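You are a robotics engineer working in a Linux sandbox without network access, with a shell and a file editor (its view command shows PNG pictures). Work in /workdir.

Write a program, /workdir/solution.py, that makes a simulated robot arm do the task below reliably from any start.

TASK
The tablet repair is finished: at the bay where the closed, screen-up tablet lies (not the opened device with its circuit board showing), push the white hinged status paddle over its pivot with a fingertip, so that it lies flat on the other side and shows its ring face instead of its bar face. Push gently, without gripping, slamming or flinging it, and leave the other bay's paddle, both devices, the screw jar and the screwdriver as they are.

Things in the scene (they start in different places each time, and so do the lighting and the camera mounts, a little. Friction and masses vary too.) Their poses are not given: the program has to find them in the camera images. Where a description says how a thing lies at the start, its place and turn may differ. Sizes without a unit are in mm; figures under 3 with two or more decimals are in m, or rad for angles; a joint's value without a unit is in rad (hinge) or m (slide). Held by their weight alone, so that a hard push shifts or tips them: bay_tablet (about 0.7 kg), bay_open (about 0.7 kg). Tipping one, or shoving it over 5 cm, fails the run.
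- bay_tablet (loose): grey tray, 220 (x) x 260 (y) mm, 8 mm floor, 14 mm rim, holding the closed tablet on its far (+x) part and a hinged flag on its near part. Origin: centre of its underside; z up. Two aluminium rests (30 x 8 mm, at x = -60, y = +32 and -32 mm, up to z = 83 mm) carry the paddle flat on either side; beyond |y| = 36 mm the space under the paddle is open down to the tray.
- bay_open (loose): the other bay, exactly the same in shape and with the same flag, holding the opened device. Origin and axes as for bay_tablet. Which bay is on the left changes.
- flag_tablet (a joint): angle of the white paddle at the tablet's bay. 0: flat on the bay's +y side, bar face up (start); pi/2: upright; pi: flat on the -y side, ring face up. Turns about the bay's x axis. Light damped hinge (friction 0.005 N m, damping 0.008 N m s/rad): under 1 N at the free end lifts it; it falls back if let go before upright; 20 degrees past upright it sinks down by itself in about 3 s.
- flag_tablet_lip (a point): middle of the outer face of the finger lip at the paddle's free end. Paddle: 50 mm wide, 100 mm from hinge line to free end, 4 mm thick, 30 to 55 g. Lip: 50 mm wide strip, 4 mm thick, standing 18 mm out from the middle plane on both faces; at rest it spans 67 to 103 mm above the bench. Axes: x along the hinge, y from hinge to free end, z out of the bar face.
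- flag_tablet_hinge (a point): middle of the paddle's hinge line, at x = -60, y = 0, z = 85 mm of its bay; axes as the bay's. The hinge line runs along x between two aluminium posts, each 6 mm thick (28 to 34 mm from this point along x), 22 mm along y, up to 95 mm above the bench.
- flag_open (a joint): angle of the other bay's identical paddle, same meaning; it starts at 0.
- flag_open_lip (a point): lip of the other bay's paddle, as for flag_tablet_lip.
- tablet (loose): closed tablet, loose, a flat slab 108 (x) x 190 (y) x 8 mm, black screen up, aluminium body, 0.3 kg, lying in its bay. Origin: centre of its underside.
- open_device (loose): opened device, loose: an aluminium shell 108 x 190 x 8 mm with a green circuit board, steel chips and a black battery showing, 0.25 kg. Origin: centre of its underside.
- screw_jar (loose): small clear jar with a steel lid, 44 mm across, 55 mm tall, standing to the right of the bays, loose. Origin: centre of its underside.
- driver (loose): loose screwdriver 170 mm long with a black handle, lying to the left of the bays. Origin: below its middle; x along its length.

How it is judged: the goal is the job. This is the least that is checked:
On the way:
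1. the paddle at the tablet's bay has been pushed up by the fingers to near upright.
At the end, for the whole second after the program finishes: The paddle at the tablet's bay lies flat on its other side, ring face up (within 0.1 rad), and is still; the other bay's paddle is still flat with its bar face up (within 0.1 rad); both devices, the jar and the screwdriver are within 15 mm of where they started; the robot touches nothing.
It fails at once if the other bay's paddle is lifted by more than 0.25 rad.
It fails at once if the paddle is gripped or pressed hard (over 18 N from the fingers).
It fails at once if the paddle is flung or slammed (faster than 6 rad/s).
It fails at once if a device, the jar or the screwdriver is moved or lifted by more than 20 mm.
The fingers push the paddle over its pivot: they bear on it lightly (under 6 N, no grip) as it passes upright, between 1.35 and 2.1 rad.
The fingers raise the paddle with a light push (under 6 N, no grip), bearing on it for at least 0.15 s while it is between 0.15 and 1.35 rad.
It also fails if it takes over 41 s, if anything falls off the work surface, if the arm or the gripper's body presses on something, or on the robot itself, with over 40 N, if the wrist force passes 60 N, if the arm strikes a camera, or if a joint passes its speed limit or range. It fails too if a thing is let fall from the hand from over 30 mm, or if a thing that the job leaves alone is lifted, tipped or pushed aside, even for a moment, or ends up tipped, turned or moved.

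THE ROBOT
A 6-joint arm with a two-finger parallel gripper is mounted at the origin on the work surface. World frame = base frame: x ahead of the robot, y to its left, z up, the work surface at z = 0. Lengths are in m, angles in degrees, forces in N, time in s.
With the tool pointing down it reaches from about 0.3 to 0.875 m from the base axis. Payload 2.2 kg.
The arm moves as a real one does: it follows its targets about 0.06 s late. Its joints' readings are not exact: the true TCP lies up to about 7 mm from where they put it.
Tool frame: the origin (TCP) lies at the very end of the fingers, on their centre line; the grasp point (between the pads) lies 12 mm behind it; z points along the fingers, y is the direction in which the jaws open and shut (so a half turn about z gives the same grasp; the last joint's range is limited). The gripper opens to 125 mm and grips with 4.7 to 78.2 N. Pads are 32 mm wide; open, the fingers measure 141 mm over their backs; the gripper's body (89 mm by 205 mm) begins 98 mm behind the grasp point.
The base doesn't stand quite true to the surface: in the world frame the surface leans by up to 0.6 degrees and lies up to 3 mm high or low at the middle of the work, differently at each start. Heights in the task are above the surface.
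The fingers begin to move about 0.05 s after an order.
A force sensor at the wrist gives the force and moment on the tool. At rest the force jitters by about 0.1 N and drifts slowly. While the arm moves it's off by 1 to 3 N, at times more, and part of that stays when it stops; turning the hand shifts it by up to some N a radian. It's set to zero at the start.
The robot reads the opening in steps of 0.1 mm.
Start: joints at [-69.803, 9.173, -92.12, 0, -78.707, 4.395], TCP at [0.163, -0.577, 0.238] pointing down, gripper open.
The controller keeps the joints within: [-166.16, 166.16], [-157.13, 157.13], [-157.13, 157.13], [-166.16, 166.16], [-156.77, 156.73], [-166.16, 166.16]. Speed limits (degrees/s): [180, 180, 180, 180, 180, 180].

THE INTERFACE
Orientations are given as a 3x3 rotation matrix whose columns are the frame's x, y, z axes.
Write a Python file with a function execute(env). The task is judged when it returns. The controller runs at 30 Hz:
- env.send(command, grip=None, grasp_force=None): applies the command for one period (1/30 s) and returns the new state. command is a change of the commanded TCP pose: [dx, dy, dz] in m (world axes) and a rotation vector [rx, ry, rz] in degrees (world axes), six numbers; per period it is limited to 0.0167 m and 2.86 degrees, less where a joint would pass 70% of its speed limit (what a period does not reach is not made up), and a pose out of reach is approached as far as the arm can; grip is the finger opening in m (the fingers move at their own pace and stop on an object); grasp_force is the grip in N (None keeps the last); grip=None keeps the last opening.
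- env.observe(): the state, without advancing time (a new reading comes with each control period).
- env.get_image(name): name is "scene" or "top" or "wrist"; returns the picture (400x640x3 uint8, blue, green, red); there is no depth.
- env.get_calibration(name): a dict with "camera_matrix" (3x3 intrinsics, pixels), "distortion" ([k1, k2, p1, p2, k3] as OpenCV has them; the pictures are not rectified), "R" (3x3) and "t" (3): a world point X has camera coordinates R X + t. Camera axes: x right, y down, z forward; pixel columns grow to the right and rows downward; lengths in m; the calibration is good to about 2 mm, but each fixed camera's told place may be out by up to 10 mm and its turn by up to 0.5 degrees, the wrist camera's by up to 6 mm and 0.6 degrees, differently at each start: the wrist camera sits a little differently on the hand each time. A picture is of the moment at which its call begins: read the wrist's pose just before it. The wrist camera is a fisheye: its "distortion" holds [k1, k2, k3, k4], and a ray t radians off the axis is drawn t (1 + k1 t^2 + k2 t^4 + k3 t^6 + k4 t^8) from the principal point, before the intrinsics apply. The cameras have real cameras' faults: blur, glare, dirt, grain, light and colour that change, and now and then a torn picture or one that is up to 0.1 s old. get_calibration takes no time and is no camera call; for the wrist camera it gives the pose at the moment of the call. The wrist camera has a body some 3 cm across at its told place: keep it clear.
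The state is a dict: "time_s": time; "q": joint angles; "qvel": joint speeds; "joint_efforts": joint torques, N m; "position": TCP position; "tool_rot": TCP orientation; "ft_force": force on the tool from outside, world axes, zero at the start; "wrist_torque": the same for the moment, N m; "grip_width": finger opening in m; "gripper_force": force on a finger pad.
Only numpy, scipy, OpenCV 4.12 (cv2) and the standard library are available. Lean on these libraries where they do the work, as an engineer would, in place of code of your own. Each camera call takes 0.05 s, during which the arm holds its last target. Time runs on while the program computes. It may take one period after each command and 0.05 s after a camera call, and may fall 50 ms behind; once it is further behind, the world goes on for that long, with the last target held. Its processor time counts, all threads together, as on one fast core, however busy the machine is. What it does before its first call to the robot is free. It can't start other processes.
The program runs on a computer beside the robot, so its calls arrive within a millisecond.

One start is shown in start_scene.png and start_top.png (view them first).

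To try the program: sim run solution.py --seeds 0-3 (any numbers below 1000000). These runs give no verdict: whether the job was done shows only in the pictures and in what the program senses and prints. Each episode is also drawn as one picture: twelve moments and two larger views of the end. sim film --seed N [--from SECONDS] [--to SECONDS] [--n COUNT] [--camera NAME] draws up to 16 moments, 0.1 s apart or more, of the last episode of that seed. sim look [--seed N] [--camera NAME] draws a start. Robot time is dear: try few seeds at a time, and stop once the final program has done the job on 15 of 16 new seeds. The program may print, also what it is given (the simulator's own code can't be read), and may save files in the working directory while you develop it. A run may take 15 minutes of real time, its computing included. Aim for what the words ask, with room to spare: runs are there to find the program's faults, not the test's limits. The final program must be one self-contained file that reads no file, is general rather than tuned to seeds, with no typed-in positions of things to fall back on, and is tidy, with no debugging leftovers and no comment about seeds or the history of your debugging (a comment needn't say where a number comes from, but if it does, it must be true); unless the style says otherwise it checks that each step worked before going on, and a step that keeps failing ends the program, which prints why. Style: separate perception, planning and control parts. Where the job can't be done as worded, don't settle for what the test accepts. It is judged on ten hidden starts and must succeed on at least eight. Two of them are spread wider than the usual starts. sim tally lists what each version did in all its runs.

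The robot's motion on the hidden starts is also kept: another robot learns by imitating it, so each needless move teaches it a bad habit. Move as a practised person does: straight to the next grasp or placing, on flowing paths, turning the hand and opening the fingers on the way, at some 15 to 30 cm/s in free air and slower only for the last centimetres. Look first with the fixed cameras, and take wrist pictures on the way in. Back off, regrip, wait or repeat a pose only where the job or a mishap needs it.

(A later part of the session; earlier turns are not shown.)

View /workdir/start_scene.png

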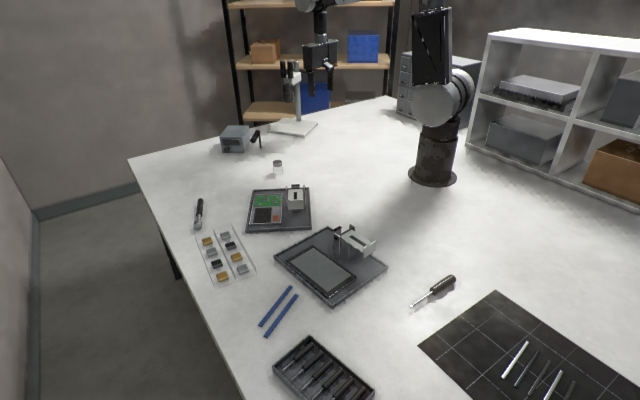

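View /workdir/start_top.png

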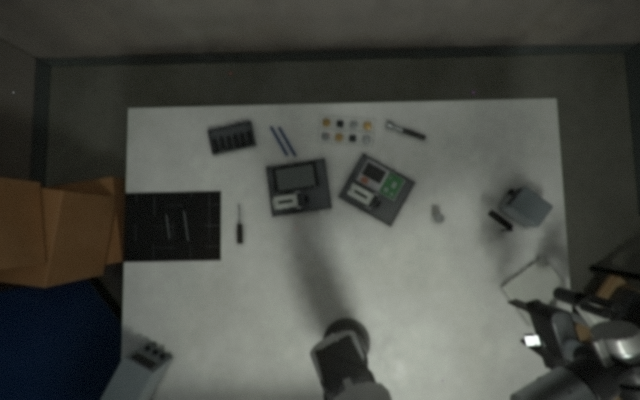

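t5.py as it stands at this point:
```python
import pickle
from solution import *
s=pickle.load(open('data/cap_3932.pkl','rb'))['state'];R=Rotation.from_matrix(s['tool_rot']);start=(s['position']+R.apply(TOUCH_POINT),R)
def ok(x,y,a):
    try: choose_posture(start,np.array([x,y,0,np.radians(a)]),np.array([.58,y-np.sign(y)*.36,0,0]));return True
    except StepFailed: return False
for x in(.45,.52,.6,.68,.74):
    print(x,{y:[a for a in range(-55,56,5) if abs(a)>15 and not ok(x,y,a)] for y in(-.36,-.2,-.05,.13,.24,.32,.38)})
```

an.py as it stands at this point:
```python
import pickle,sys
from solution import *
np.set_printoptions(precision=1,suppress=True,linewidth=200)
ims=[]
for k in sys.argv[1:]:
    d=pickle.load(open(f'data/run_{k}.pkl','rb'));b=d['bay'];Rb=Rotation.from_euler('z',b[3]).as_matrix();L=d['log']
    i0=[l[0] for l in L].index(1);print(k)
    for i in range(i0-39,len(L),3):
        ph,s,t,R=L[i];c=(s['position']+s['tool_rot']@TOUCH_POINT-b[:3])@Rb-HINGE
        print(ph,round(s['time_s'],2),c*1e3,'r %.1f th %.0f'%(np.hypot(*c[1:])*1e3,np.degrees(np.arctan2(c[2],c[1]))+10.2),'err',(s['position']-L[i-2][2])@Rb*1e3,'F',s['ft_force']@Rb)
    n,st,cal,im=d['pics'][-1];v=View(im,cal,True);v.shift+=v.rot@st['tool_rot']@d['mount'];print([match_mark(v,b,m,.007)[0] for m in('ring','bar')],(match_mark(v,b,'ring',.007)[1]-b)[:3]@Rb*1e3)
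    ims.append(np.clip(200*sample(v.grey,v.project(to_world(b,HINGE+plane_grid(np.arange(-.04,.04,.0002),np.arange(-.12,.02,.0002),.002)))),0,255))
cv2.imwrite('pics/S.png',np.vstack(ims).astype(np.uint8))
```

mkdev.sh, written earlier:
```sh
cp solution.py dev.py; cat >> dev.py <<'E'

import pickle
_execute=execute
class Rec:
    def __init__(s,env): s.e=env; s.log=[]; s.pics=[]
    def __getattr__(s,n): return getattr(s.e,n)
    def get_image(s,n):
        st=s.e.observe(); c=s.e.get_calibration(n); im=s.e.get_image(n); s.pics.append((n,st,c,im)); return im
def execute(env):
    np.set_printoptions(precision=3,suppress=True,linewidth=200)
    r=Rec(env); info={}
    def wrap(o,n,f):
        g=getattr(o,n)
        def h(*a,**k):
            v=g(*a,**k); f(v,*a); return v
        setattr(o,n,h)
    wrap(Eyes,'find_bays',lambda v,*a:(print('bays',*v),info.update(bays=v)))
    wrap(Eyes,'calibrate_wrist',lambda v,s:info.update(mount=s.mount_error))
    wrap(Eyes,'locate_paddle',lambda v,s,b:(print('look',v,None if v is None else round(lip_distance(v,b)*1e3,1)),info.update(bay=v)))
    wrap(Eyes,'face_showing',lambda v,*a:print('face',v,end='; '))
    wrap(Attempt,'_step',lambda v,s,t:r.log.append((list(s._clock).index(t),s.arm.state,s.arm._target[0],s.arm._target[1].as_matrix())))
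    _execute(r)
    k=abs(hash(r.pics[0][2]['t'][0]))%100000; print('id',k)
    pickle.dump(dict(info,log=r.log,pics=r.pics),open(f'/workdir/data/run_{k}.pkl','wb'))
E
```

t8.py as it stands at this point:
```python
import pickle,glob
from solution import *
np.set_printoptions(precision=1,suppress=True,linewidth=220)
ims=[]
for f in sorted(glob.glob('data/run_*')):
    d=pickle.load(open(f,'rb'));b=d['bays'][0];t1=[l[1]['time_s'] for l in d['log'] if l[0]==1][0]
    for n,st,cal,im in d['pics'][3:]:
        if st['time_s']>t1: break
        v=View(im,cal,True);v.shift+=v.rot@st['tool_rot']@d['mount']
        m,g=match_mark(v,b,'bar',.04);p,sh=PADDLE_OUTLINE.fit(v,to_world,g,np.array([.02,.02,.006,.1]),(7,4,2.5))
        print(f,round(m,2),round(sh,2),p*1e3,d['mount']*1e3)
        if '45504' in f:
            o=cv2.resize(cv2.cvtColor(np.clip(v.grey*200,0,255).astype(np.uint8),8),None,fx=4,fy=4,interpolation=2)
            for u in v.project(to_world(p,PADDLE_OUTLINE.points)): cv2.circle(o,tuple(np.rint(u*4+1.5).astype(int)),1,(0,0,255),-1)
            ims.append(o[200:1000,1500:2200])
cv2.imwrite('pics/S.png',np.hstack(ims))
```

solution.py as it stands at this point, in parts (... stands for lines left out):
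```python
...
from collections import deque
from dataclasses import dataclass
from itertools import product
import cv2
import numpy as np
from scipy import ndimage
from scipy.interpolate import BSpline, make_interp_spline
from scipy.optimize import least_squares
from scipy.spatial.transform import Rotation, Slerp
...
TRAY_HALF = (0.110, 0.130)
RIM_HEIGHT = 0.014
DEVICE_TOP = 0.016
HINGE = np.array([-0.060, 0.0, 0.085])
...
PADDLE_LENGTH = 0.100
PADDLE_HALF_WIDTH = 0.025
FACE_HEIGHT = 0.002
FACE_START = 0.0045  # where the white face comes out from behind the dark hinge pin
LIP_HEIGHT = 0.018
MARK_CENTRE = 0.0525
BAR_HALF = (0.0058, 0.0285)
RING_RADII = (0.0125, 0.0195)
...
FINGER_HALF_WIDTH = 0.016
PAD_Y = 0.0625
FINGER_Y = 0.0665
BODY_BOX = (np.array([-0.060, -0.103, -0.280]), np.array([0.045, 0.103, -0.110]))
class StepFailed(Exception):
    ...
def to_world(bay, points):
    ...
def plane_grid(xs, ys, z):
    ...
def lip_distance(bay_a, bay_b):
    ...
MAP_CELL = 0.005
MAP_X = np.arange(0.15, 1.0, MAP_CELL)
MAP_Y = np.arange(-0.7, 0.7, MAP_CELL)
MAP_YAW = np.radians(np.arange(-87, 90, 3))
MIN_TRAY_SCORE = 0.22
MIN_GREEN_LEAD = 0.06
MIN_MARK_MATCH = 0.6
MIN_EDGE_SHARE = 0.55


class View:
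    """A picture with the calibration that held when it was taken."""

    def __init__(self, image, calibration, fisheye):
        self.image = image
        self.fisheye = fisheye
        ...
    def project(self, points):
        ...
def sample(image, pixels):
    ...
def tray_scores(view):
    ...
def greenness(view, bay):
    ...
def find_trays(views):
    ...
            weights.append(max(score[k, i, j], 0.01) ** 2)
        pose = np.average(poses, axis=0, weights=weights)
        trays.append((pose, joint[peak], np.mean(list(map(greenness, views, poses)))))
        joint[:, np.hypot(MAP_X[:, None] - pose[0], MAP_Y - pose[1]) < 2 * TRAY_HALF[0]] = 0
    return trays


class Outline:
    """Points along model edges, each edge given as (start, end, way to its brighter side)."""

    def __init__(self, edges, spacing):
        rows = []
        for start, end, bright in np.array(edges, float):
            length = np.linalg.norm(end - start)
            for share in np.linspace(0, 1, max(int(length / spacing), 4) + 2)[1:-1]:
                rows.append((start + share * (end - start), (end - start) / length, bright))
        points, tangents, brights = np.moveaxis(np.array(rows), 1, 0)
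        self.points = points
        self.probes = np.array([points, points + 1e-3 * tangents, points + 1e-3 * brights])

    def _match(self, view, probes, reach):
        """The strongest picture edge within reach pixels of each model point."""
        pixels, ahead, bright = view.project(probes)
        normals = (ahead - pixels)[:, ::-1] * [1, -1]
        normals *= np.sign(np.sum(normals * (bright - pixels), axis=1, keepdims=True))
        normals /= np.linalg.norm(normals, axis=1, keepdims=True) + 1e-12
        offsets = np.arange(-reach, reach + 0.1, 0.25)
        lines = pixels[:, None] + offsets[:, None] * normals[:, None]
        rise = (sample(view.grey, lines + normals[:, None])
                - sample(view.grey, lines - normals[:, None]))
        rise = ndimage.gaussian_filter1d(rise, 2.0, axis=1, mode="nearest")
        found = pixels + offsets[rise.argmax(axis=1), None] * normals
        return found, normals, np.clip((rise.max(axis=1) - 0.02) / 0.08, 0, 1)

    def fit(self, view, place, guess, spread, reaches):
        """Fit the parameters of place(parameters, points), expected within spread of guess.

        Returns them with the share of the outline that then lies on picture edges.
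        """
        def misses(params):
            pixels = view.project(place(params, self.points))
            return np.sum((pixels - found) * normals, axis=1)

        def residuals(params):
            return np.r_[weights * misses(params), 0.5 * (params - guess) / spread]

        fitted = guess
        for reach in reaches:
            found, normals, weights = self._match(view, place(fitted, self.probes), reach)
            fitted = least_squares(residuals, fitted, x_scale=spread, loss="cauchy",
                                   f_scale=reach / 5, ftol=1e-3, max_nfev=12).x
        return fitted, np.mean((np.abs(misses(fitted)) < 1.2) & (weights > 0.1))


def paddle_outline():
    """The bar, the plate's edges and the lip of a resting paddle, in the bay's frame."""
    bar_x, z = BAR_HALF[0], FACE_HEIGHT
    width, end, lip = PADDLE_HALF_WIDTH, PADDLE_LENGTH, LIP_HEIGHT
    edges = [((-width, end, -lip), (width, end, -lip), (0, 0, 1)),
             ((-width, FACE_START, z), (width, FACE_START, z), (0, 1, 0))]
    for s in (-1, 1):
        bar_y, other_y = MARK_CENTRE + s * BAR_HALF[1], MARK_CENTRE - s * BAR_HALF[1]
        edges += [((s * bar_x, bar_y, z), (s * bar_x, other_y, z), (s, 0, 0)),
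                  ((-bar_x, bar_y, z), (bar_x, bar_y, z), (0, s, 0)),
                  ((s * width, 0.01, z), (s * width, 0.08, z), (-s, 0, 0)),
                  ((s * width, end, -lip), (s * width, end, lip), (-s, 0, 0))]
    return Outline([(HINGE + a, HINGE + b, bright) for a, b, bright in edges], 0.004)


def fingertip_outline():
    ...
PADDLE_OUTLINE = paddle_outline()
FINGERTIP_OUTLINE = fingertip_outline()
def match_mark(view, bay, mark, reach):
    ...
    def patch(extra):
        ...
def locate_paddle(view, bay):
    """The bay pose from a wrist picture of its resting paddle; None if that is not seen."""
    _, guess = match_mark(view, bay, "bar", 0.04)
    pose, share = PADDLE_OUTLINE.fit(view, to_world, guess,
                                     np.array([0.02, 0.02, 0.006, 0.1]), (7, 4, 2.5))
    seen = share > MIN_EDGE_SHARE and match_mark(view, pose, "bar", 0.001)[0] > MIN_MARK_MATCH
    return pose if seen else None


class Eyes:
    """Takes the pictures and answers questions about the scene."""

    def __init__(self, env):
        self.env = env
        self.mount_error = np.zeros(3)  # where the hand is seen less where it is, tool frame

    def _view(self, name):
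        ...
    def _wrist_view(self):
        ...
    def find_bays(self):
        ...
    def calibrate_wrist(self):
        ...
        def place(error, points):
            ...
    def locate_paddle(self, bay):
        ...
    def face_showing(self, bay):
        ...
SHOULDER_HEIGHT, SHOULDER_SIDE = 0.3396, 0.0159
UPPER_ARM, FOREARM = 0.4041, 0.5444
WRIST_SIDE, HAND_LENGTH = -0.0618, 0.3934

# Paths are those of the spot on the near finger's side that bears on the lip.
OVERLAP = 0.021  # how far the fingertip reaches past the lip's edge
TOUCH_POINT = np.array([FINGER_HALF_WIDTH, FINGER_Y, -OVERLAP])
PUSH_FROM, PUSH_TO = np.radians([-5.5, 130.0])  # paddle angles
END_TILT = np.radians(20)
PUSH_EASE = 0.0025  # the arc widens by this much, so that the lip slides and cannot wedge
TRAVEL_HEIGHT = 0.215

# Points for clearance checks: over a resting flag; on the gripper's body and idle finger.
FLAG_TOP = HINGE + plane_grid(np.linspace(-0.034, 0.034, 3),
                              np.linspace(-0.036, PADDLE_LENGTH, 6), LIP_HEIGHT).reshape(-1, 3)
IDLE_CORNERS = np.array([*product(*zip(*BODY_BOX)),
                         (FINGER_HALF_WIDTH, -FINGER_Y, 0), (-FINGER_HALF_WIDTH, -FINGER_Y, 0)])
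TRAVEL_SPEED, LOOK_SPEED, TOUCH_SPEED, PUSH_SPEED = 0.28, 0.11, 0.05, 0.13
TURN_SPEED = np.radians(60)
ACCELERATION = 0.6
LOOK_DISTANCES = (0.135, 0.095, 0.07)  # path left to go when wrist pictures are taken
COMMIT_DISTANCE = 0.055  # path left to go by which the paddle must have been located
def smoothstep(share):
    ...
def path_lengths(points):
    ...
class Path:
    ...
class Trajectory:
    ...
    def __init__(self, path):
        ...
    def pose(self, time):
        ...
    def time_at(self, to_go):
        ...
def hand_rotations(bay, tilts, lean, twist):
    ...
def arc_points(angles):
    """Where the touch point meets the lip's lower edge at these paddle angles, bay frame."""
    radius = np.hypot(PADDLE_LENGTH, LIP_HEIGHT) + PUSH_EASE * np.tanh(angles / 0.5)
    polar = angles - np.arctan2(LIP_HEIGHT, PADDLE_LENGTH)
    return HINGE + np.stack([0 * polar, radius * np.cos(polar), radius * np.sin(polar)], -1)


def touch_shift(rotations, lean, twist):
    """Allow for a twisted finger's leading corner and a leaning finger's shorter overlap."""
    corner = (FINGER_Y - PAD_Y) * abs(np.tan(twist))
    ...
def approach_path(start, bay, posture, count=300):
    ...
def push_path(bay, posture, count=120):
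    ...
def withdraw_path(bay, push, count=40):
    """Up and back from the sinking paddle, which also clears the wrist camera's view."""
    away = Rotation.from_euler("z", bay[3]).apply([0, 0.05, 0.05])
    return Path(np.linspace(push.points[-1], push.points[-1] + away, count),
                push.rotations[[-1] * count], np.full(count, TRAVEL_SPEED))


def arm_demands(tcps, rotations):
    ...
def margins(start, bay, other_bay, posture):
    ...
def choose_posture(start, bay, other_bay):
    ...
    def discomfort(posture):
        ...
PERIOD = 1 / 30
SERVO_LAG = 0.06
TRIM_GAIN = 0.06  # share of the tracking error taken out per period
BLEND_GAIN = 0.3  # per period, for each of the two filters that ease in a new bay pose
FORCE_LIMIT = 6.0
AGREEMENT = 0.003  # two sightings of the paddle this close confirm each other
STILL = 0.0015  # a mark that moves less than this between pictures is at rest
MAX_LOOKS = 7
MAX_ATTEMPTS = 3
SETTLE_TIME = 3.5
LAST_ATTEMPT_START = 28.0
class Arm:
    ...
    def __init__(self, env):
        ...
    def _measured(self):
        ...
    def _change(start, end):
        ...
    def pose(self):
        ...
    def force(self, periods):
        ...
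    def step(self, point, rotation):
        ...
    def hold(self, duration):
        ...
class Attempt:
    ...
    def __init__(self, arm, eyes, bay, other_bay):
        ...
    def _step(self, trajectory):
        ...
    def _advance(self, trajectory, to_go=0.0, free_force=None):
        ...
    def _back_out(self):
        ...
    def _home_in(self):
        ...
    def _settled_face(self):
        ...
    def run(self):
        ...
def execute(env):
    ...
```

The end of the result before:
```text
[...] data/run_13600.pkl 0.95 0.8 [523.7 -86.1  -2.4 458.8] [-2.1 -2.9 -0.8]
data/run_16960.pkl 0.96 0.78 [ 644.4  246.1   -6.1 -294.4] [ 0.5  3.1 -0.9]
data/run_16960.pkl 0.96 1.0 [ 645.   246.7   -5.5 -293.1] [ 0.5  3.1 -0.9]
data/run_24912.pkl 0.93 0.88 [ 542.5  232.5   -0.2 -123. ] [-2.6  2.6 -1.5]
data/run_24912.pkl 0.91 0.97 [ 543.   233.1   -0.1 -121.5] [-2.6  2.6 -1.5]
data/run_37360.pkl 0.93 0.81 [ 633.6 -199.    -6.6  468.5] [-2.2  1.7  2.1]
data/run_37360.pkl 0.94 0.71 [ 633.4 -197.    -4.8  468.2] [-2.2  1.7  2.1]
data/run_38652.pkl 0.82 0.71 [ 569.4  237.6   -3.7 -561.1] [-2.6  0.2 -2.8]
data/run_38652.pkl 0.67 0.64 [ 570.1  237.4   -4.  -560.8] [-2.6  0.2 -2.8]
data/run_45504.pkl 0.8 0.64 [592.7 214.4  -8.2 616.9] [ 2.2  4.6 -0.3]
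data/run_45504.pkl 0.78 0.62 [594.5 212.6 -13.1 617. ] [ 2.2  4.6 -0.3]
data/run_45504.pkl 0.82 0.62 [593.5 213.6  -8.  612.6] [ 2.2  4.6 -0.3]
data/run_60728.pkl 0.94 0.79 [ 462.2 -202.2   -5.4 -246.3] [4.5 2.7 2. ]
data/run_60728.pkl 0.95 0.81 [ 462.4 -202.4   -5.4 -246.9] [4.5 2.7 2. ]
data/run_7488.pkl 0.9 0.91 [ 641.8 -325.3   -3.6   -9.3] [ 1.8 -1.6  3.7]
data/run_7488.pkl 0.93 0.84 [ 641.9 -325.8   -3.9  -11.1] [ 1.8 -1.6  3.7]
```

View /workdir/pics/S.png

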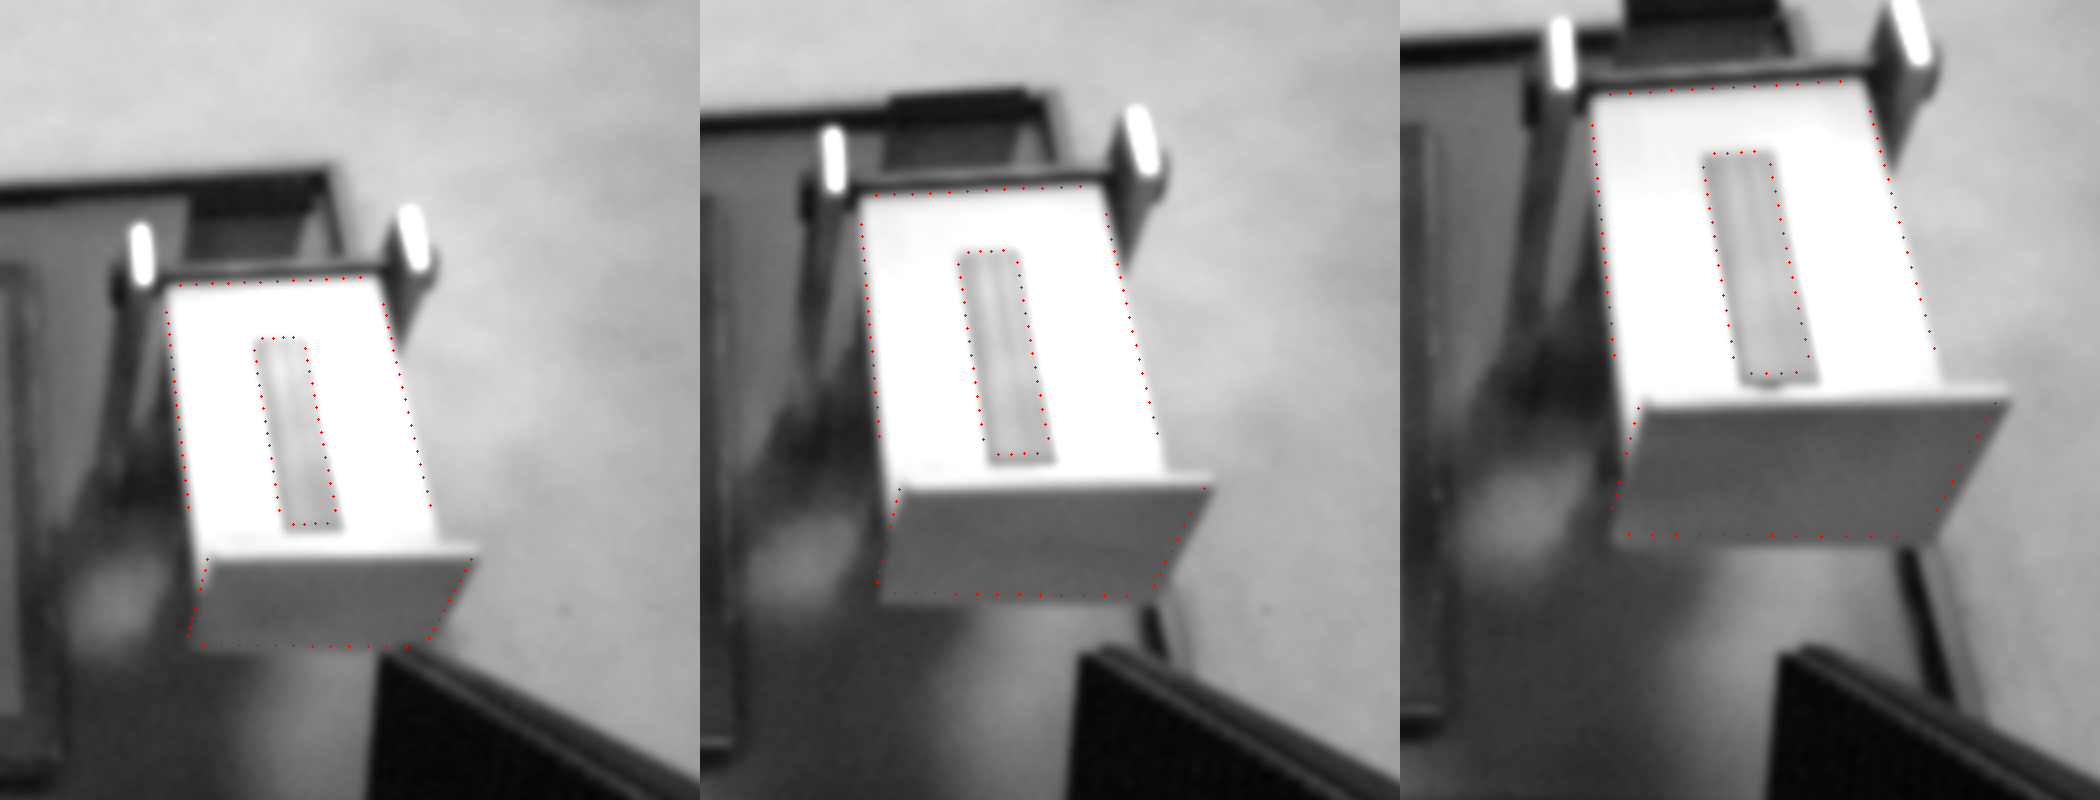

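```bash
cd /workdir; python3 - <<'E'
s=open('solution.py').read()
def rep(a,b):
    global s
    assert s.count(a)==1,a
    s=s.replace(a,b)
a=s.index("class Outline");b=s.index("    def fit(")
s=s[:a]+'''class Outline:
    """Points along model edges, each edge given as (start, end, way to its brighter side).

    That way is EITHER_SIDE for an edge whose contrast depends on the light.
    """

    def __init__(self, edges, spacing):
        rows = []
        for start, end, bright in np.array(edges, float):
            length = np.linalg.norm(end - start)
            for share in np.linspace(0, 1, max(int(length / spacing), 6) + 2)[1:-1]:
                rows.append((start + share * (end - start), (end - start) / length, bright))
        points, tangents, brights = np.moveaxis(np.array(rows), 1, 0)
        self.points = points
        self.signed = brights.any(axis=1, keepdims=True)
        self.probes = np.array([points, points + 1e-3 * tangents, points + 1e-3 * brights])

    @staticmethod
    def _draw(view, probes):
        """Each point's pixel and its edge's normal there, toward the brighter side."""
        pixels, ahead, bright = view.project(probes)
        normals = (ahead - pixels)[:, ::-1] * [1, -1]
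        normals[np.sum(normals * (bright - pixels), axis=1) < 0] *= -1
        return pixels, normals / np.linalg.norm(normals, axis=1, keepdims=True)

    def _rise(self, view, spots, steps):
        """The change of brightness across each point's edge at each of its trial spots."""
        rise = sample(view.grey, spots + steps[:, None]) - sample(view.grey, spots - steps[:, None])
        return np.where(self.signed, rise, np.abs(rise))

    def _match(self, view, probes, reach):
        """The strongest picture edge within reach pixels of each model point."""
        pixels, normals = self._draw(view, probes)
        offsets = np.arange(-reach, reach + 0.1, 0.25)
        rise = self._rise(view, pixels[:, None] + offsets[:, None] * normals[:, None], normals)
        rise = ndimage.gaussian_filter1d(rise, 2.0, axis=1, mode="nearest")
        found = pixels + offsets[rise.argmax(axis=1), None] * normals
        return found, normals, np.clip((rise.max(axis=1) - 0.015) / 0.05, 0, 1)

    def search(self, view, bay, reach):
        """The bay pose, slid by up to reach, that puts most of the outline on picture edges."""
        pixels, normals = self._draw(view, to_world(bay, self.probes))
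        slides = plane_grid(*[np.linspace(-reach, reach, 41)] * 2, 0).reshape(-1, 3)
        nudged = view.project(to_world(bay, self.points)[:, None] + 1e-3 * np.eye(3))
        spots = pixels[:, None] + slides @ ((nudged - pixels[:, None]) / 1e-3)
        support = np.tanh(self._rise(view, spots, 2 * normals) / 0.15).sum(axis=0)
        return bay + np.r_[slides[support.argmax()], 0]

'''+s[b:]
rep("MIN_EDGE_SHARE = 0.55\n","MIN_EDGE_SHARE = 0.5\nEITHER_SIDE = (0, 0, 0)\n")
rep("(width, end, -lip), (0, 0, 1)),\n","(width, end, -lip), EITHER_SIDE),\n             ((-width, end, lip), (width, end, lip), (0, 0, 1)),\n")
rep("(s * width, end, lip), (-s, 0, 0))]","(s * width, end, lip), EITHER_SIDE)]")
a=s.index('    _, guess = match_mark');b=s.index("class Eyes")
s=s[:a]+'''    guess = PADDLE_OUTLINE.search(view, bay, 0.04)
    pose, share = PADDLE_OUTLINE.fit(view, to_world, guess,
                                     np.array([0.02, 0.02, 0.006, 0.1]), (7, 5, 3.5))
    return pose if share > MIN_EDGE_SHARE else None


'''+s[b:]
rep("np.radians([-5.5, 130.0])","np.radians([-5.5, 126.0])")
rep("END_TILT = np.radians(20)","END_TILT = np.radians(3)  # a finger left tilted would hook under the lip past upright")
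rep("PUSH_EASE = 0.0025  # the arc widens by this much, so that the lip slides and cannot wedge\n","ARC_WIDENING, ARC_NARROWING = 0.0025, 0.004\n")
rep('''    """Where the touch point meets the lip's lower edge at these paddle angles, bay frame."""
    radius = np.hypot(PADDLE_LENGTH, LIP_HEIGHT) + PUSH_EASE * np.tanh(angles / 0.5)
''','''    """Where the touch point meets the lip's lower edge at these paddle angles, bay frame.

    The arc widens as the lift begins and narrows past upright: each is the way in which
    the lip slides freely on the finger, instead of wedging and dragging the tray.
    """
    late = np.interp(angles, [np.radians(60), PUSH_TO], [0, 1])
    radius = (np.hypot(PADDLE_LENGTH, LIP_HEIGHT) + ARC_WIDENING * np.tanh(angles / 0.5)
              - ARC_NARROWING * late ** 2)
''')
rep("[0, 0.05, 0.05]","[0, 0.03, 0.045]")
open('solution.py','w').write(s)
E
cat > t9.py <<'E'
import pickle,glob,time
from solution import *
np.set_printoptions(precision=1,suppress=True,linewidth=220)
rng=np.random.default_rng(0);SP=np.array([.02,.02,.006,.1])
for f in sorted(glob.glob('data/run_*')):
    d=pickle.load(open(f,'rb'));b=d['bays'][0];t1=[l[1]['time_s'] for l in d['log'] if l[0]==1][0]
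    n,s,cal,im=d['pics'][2];e,sh=FINGERTIP_OUTLINE.fit(View(im,cal,True),lambda e,p:(p+e)@s['tool_rot'].T+s['position'],np.zeros(3),np.full(3,.006),(16,8,3));print(f,(e-d['mount'])*1e3,round(sh,2))
    for n,st,cal,im in d['pics'][3:]:
        if st['time_s']>t1: break
        t=time.process_time();v=View(im,cal,True);v.shift+=v.rot@st['tool_rot']@e
        p,sh=PADDLE_OUTLINE.fit(v,to_world,PADDLE_OUTLINE.search(v,b,.04),SP,(7,5,3.5));t=time.process_time()-t;out=[]
        for erase in(0,1):
            if erase:
                m=np.zeros(v.grey.shape,np.uint8);cv2.fillPoly(m,[np.int32(v.project(to_world(p,HINGE+np.array([[-.01,.02,.002],[.01,.02,.002],[.01,.086,.002],[-.01,.086,.002]]))))],1)
                v.grey=cv2.inpaint(np.uint8(np.clip(v.grey*150,0,255)),m,2,cv2.INPAINT_NS).astype(np.float32)/150
            R=[locate_paddle(v,p*[1,1,0,1]+rng.uniform(-1,1,4)*[.027,.027,0,.07]) for _ in range(20)]
            D=[lip_distance(r,p)*1e3 for r in R if r is not None];out.append((len(D),round(float(max(D,default=0)),1)))
        far=sum(locate_paddle(v,p+np.r_[.09*np.cos(a),.09*np.sin(a),0,0]) is not None for a in np.arange(0,6.2,.4))
        print('   ',round(sh,2),p*1e3,out,'false',far,round(t,3))
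E
python3 t9.py; python3 t1.py | grep '^    \[' | head -22; python3 t5.py; python3 t7.py | head -4
```

```text
data/run_13600.pkl [-0.1 -0.  -0. ] 0.92
    0.8 [523.4 -85.9  -2.3 458.3] [(20, 0.1), (20, 0.6)] false 0 0.017
    0.77 [523.7 -86.3  -2.5 457.3] [(20, 0.1), (6, 0.8)] false 0 0.014
data/run_16960.pkl [-0.1 -0.  -0. ] 0.94
    0.77 [ 644.8  247.8   -4.4 -296.1] [(20, 0.2), (0, 0.0)] false 0 0.017
    0.91 [ 645.   247.    -5.4 -293.2] [(20, 0.1), (20, 0.4)] false 0 0.017
data/run_24912.pkl [-0.1 -0.  -0. ] 0.89
    0.86 [ 542.5  232.7   -0.  -123.2] [(20, 0.3), (20, 0.3)] false 0 0.015
    0.98 [ 543.   233.2    0.  -122.2] [(20, 0.1), (20, 0.4)] false 0 0.015
data/run_37360.pkl [-0.1  0.   0. ] 0.9
    0.92 [ 633.6 -199.    -6.6  467.6] [(20, 0.2), (20, 1.1)] false 0 0.017
    0.9 [ 633.7 -198.    -5.5  466.8] [(20, 0.2), (12, 1.4)] false 0 0.016
data/run_38652.pkl [-0.   0.  -0.1] 0.95
    0.65 [ 569.4  238.1   -2.7 -562.5] [(20, 0.4), (0, 0.0)] false 0 0.015
    0.59 [ 570.   237.8   -3.4 -563.1] [(20, 0.6), (0, 0.0)] false 0 0.017
data/run_45504.pkl [ 0.  0. -0.] 0.94
    0.91 [590.9 218.9  -4.1 616.8] [(20, 0.1), (20, 1.2)] false 0 0.012
    0.84 [592.2 217.8  -9.2 618.4] [(20, 0.2), (17, 1.4)] false 0 0.013
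    0.74 [591.2 219.   -4.5 616.2] [(20, 0.2), (20, 1.2)] false 0 0.013
data/run_60728.pkl [-0. -0. -0.] 0.97
    0.8 [ 462.1 -202.4   -5.7 -248. ] [(20, 0.1), (20, 2.0)] false 0 0.015
    0.8 [ 462.1 -202.9   -5.8 -248.1] [(20, 0.1), (0, 0.0)] false 0 0.012
data/run_7488.pkl [-0.  0.  0.] 0.94
    0.89 [ 642.  -324.5   -3.1   -6.4] [(20, 0.1), (20, 0.3)] false 0 0.014
    0.8 [ 641.7 -325.9   -4.2  -12.5] [(20, 0.1), (20, 1.2)] false 0 0.015
    [ -0.8 -14.8  -4.3] 1.2 0.92 0.016
    [  0.2 -15.1  -3.8] 1.1 0.94 0.012
    [  0.2 -14.   -1.2] 0.9 0.95 0.013
    [  0.2 -14.5  -1.8] 0.8 0.95 0.012
    [  0.  -14.7  -1.8] 1.0 0.95 0.012
    [  0.2 -14.   -1.2] 0.8 0.95 0.012
    [  0.  -14.6  -1.7] 1.1 0.95 0.011
    [  0.3 -14.3  -1.5] 0.6 0.95 0.012
    [-5.9  5.3 -8. ] 2.9 0.88 0.012
    [-5.2  4.6 -8. ] 2.7 0.94 0.012
    [-4.8  5.3 -6.7] 2.6 0.93 0.012
    [-5.4  5.2 -6.8] 2.9 0.94 0.013
    [-5.3  5.1 -6.8] 2.7 0.94 0.015
    [-5.4  5.1 -6.8] 2.7 0.93 0.013
    [-5.6  5.1 -6.9] 2.8 0.93 0.013
    [-12.2   2.5  -0.9] 2.4 0.95 0.012
    [-10.5   2.8  -0.5] 2.3 0.9 0.012
    [-10.3   4.    1.7] 2.4 0.94 0.013
    [-11.3   3.1   0.5] 2.6 0.95 0.012
    [-11.5   3.    0.4] 2.5 0.95 0.014
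    [-11.7   3.    0.5] 2.5 0.96 0.013
    [-11.9   2.8   0.4] 2.5 0.96 0.013
0.45 {-0.36: [], -0.2: [50], -0.05: [], 0.13: [-55], 0.24: [-55, -50, -45], 0.32: [-55, -50, -45, -40], 0.38: [-55, -50, -45, -40, -35]}
0.52 {-0.36: [], -0.2: [], -0.05: [], 0.13: [], 0.24: [-55, -50], 0.32: [-55, -50, -45], 0.38: [-55, -50, -45, -40, -35]}
0.6 {-0.36: [], -0.2: [], -0.05: [], 0.13: [], 0.24: [-55, -50], 0.32: [-55, -50, -45, -40], 0.38: [-55, -50, -45, -40, -35, -30]}
0.68 {-0.36: [], -0.2: [], -0.05: [], 0.13: [-55], 0.24: [-55, -50, -45, -40], 0.32: [-55, -50, -45, -40, -35, -30], 0.38: [-55, -50, -45, -40, -35, -30, -25]}
0.74 {-0.36: [], -0.2: [], -0.05: [], 0.13: [-55, -50, -45], 0.24: [-55, -50, -45, -40, -35], 0.32: [-55, -50, -45, -40, -35, -30], 0.38: [-55, -50, -45, -40, -35, -30, -25, -20]}
7
[  0.46  -0.35 -44.97  34.   -10.   -30.     0.78 312.39  -9.4  490.79 177.39   3.06  13.1   29.34]
[  0.59  -0.08   1.71  49.33  10.     0.     1.68 410.73  62.94 530.27 223.97   5.43  19.17  37.58]
[  0.72   0.35  44.96  51.09  42.82  25.01  15.   497.12  71.11 680.52 234.5    5.69  20.65  42.87]
```

```bash
cd /workdir; awk 'length>100' solution.py; sh mkdev.sh; sim run dev.py --seeds 2004-2005 | tee o.txt; python3 an.py $(grep ' id ' o.txt | awk '{print $2}') | grep -E 'th (9|1[0-9])[0-9] |^\[' | grep -v '^2 '; sim tally | tail -1; sim film --seed 2005 --from 7.5 --to 9.0 --n 16 --camera scene; cp $(ls -t pics/part*2005* | head -1) pics/A.png
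```

View /workdir/pics/A.png

```text
seed 2004: ran (9.61 s, 0.33 s of it while the program computed)
  peaks (forces smoothed over 0.04 s; joint_speed as a share of its limit): {'wrist_N': 3.77, 'joint_speed': 0.46}
  printed:
    bays [ 0.647 -0.325  0.     0.017] [0.585 0.18  0.    0.314]
    look [ 0.642 -0.324 -0.003 -0.006] 4.3
    look [ 0.642 -0.326 -0.004 -0.01 ] 1.9
    face ('ring', array([ 0.642, -0.321, -0.004, -0.01 ])); face ('ring', array([ 0.642, -0.32 , -0.004, -0.01 ])); Done: the paddle at the tablet's bay lies ring face up.
    id 7488
seed 2005: ran (10.91 s, 0.31 s of it while the program computed)
  peaks (forces smoothed over 0.04 s; joint_speed as a share of its limit): {'wrist_N': 3.74, 'joint_speed': 0.4}
  printed:
    bays [0.595 0.238 0.    0.603] [ 0.621 -0.258  0.    -0.344]
    look [ 0.591  0.219 -0.004  0.617] 21.4
    look [ 0.592  0.218 -0.009  0.617] 4.7
    look [ 0.591  0.219 -0.005  0.616] 4.2
    face ('ring', array([ 0.589,  0.223, -0.005,  0.616])); face ('ring', array([ 0.589,  0.223, -0.005,  0.616])); Done: the paddle at the tablet's bay lies ring face up.
    id 45504
seed 2004 drawn, picture: /workdir/pics/film_37_2004.png
seed 2005 drawn, picture: /workdir/pics/film_37_2005.png
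2 run
1 6.91 [ -0.3   8.  102.5] r 102.8 th 96 err [-0.4 -0.2  0.2] F [-0.  -0.  -0.2]
1 7.01 [ -0.3  -5.2 101.6] r 101.8 th 103 err [-0.4 -0.4 -0.4] F [-0.5 -0.  -0. ]
1 7.11 [ -0.4 -18.2  99.1] r 100.8 th 111 err [-0.4 -0.6 -0.9] F [0.3 0.5 0.2]
1 7.21 [ -0.4 -30.8  95. ] r 99.9 th 118 err [-0.5 -0.8 -1.3] F [-0.1  0.2 -0.3]
1 7.31 [ -0.8 -40.6  90. ] r 98.8 th 124 err [-0.9 -1.3 -2.1] F [-0.8 -1.4 -0.7]
[np.float32(0.9164384), np.float32(0.11294063)] [-0.  6.  0.]
1 8.21 [ -0.9   7.7 102.2] r 102.5 th 96 err [-0.9 -0.6 -0.3] F [-0.5  0.6 -0. ]
1 8.31 [ -0.2  -5.4 102.5] r 102.6 th 103 err [-0.2 -0.8  0.5] F [0.  0.4 0.1]
1 8.41 [ -0.3 -18.3 100. ] r 101.7 th 111 err [-0.3 -0.9 -0. ] F [-0.   0.2  0.2]
1 8.51 [ -0.3 -30.9  95.9] r 100.7 th 118 err [-0.3 -1.1 -0.5] F [-0.  -0.3  0.2]
1 8.61 [ -1.8 -40.4  91. ] r 99.6 th 124 err [-1.8 -1.1 -1.4] F [-1.1 -1.1 -0.6]
[np.float32(0.93540615), np.float32(0.0073276283)] [1. 5. 0.]
The program as it stands hasn't run.
picture: /workdir/pics/part_7_2005.png
```

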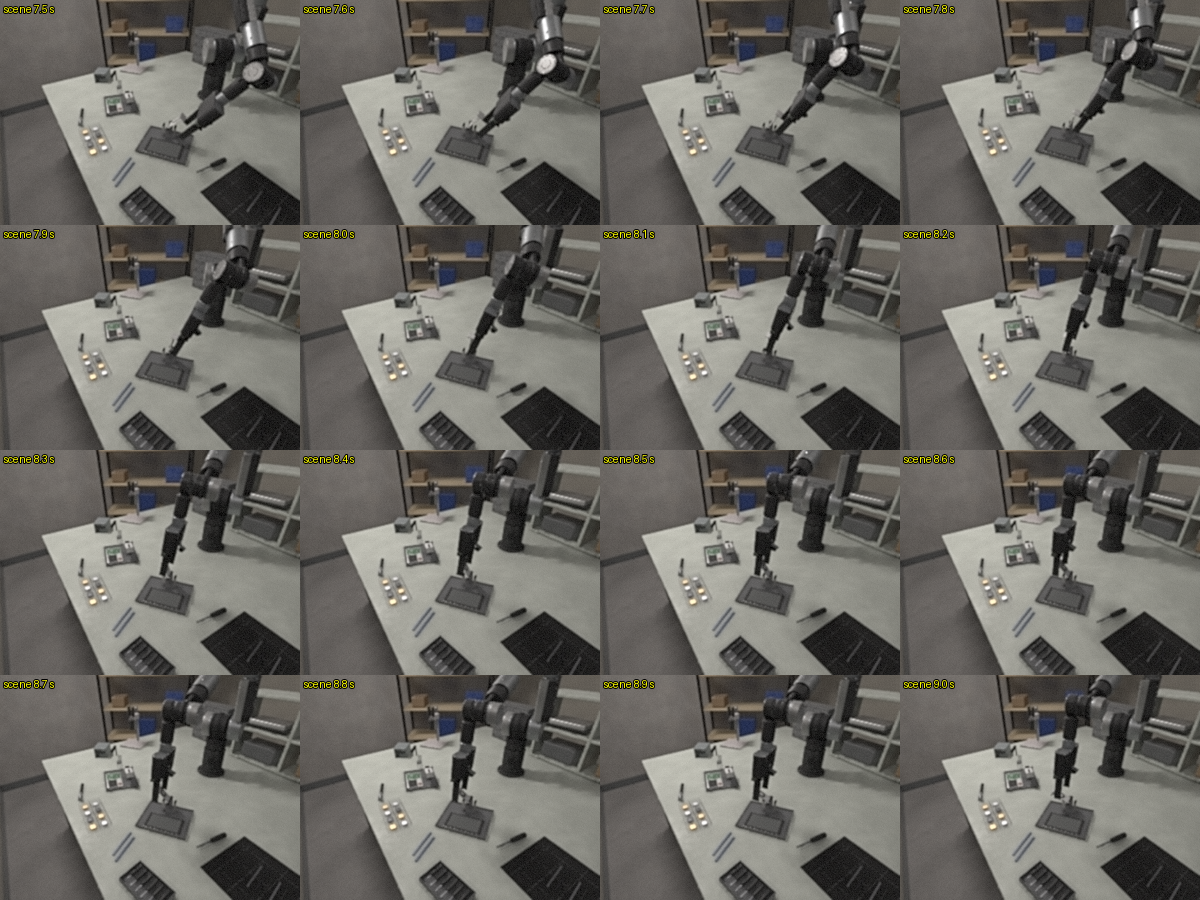

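```bash
cd /workdir; sim run solution.py --seeds 3000-3007 | grep -v -e drawn -e printed:; sim tally | tail -2
```

```text
seed 3000: ran (9.64 s, 0.29 s of it while the program computed)
  peaks (forces smoothed over 0.04 s; joint_speed as a share of its limit): {'wrist_N': 3.18, 'joint_speed': 0.48}
    Done: the paddle at the tablet's bay lies ring face up.
seed 3001: ran (9.89 s, 0.28 s of it while the program computed)
  peaks (forces smoothed over 0.04 s; joint_speed as a share of its limit): {'wrist_N': 3.64, 'joint_speed': 0.47}
    Done: the paddle at the tablet's bay lies ring face up.
seed 3002: ran (9.92 s, 0.29 s of it while the program computed)
  peaks (forces smoothed over 0.04 s; joint_speed as a share of its limit): {'wrist_N': 3.84, 'joint_speed': 0.43}
    Done: the paddle at the tablet's bay lies ring face up.
seed 3003: ran (11.18 s, 0.32 s of it while the program computed)
  peaks (forces smoothed over 0.04 s; joint_speed as a share of its limit): {'wrist_N': 3.32, 'joint_speed': 0.39}
    Done: the paddle at the tablet's bay lies ring face up.
seed 3004: ran (11.18 s, 0.3 s of it while the program computed)
  peaks (forces smoothed over 0.04 s; joint_speed as a share of its limit): {'wrist_N': 2.65, 'joint_speed': 0.42}
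    Done: the paddle at the tablet's bay lies ring face up.
seed 3005: ran (9.34 s, 0.29 s of it while the program computed)
  peaks (forces smoothed over 0.04 s; joint_speed as a share of its limit): {'wrist_N': 3.9, 'joint_speed': 0.52}
    Done: the paddle at the tablet's bay lies ring face up.
seed 3006: ran (9.64 s, 0.29 s of it while the program computed)
  peaks (forces smoothed over 0.04 s; joint_speed as a share of its limit): {'wrist_N': 3.61, 'joint_speed': 0.45}
    Done: the paddle at the tablet's bay lies ring face up.
seed 3007: ran (10.05 s, 0.3 s of it while the program computed)
  peaks (forces smoothed over 0.04 s; joint_speed as a share of its limit): {'wrist_N': 3.24, 'joint_speed': 0.48}
    Done: the paddle at the tablet's bay lies ring face up.
8 run
version 9, dev.py: 2 runs, on seeds 2004-2005; peak wrist force 4 N, highest fall 0 mm, largest shift of a thing to be left alone 0 mm
version 10, solution.py as it stands: 8 runs, on seeds 3000-3007; peak wrist force 4 N, highest fall 0 mm, largest shift of a thing to be left alone 0 mm
```

```bash
cd /workdir; sim run solution.py --seeds 3008-3015 | grep -v -e drawn -e printed:; sim tally | tail -1
python3 - <<'E'
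import cv2,glob,numpy as np
L=[]
for s in range(3000,3016):
    im=cv2.imread(glob.glob(f'/workdir/pics/film_*_{s}.png')[0]);t=np.hstack([cv2.resize(im[720:1040,170:600],(323,240)),cv2.resize(im[800:1000,740:1060],(384,240))]);cv2.putText(t,str(s),(5,20),0,.7,(0,0,255),2);L.append(t)
cv2.imwrite('/workdir/pics/A.png',np.vstack([np.hstack(L[i:i+2]) for i in range(0,16,2)]))
E
sim film --seed 3001 --from 6.3 --to 7.8 --n 16 --camera wrist; cp $(ls -t pics/part*3001* | head -1) pics/B.png
mv t?.py v.py an.py app.py cap.py coarse.py kin.py dev*.py mkdev.sh o.txt data looks scratch/; ls
```

View /workdir/pics/A.png

View /workdir/pics/B.png

```text
seed 3008: ran (10.82 s, 0.3 s of it while the program computed)
  peaks (forces smoothed over 0.04 s; joint_speed as a share of its limit): {'wrist_N': 2.8, 'joint_speed': 0.41}
    Done: the paddle at the tablet's bay lies ring face up.
seed 3009: ran (11.03 s, 0.28 s of it while the program computed)
  peaks (forces smoothed over 0.04 s; joint_speed as a share of its limit): {'wrist_N': 2.87, 'joint_speed': 0.43}
    Done: the paddle at the tablet's bay lies ring face up.
seed 3010: ran (10.32 s, 0.35 s of it while the program computed)
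  peaks (forces smoothed over 0.04 s; joint_speed as a share of its limit): {'wrist_N': 4.19, 'joint_speed': 0.33}
    Done: the paddle at the tablet's bay lies ring face up.
seed 3011: ran (11.08 s, 0.3 s of it while the program computed)
  peaks (forces smoothed over 0.04 s; joint_speed as a share of its limit): {'wrist_N': 2.73, 'joint_speed': 0.38}
    Done: the paddle at the tablet's bay lies ring face up.
seed 3012: ran (9.72 s, 0.31 s of it while the program computed)
  peaks (forces smoothed over 0.04 s; joint_speed as a share of its limit): {'wrist_N': 3.32, 'joint_speed': 0.48}
    Done: the paddle at the tablet's bay lies ring face up.
seed 3013: ran (9.96 s, 0.28 s of it while the program computed)
  peaks (forces smoothed over 0.04 s; joint_speed as a share of its limit): {'wrist_N': 2.44, 'joint_speed': 0.47}
    Done: the paddle at the tablet's bay lies ring face up.
seed 3014: ran (9.94 s, 0.29 s of it while the program computed)
  peaks (forces smoothed over 0.04 s; joint_speed as a share of its limit): {'wrist_N': 3.45, 'joint_speed': 0.41}
    Done: the paddle at the tablet's bay lies ring face up.
seed 3015: ran (9.52 s, 0.24 s of it while the program computed)
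  peaks (forces smoothed over 0.04 s; joint_speed as a share of its limit): {'wrist_N': 3.74, 'joint_speed': 0.51}
    Done: the paddle at the tablet's bay lies ring face up.
8 run
version 10, solution.py as it stands: 16 runs, on seeds 3000-3015; peak wrist force 4 N, highest fall 0 mm, largest shift of a thing to be left alone 0 mm
picture: /workdir/pics/part_8_3001.png
pics
scratch
solution.py
start_scene.png
start_top.png
```

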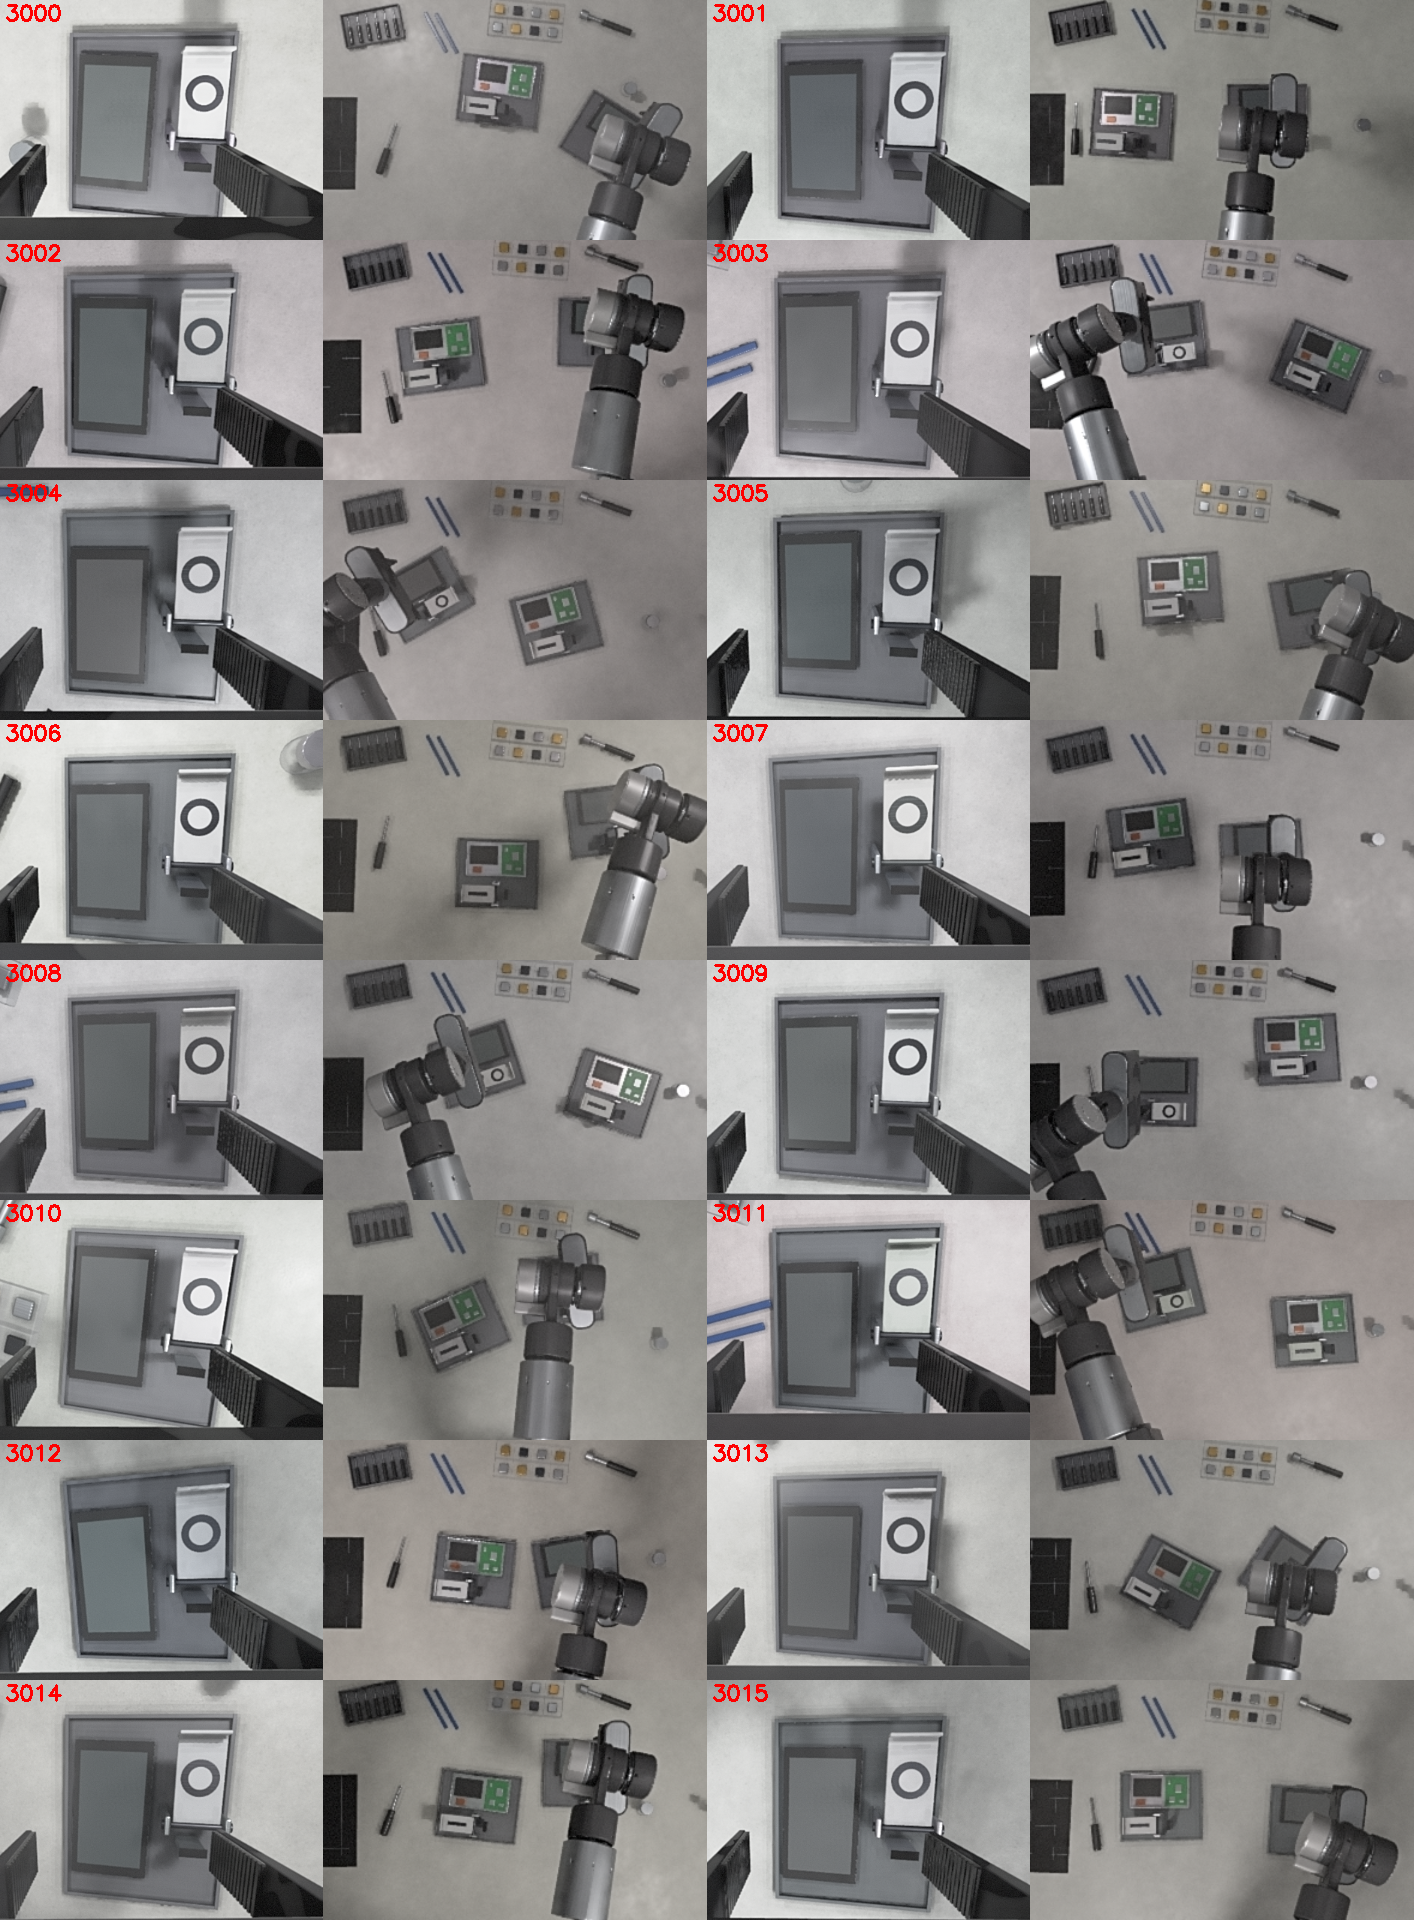

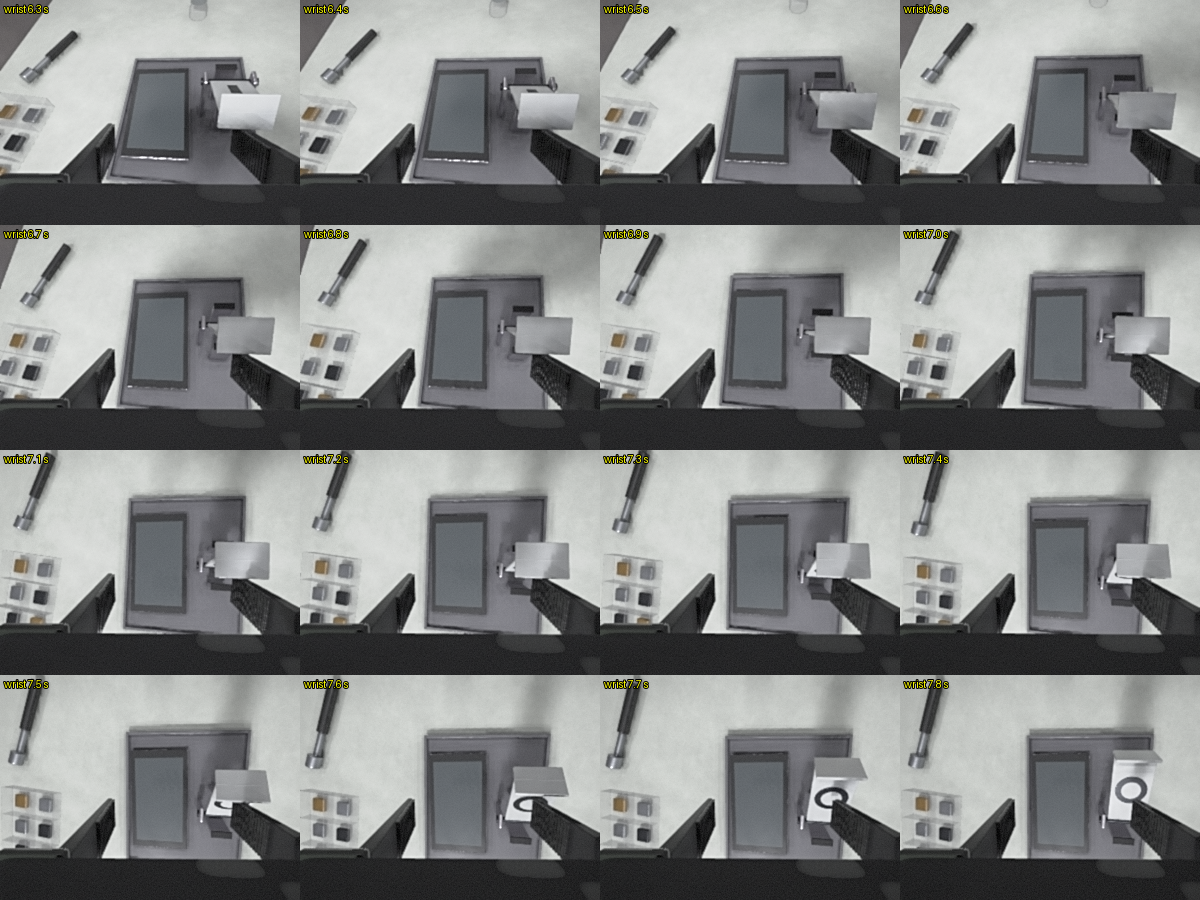

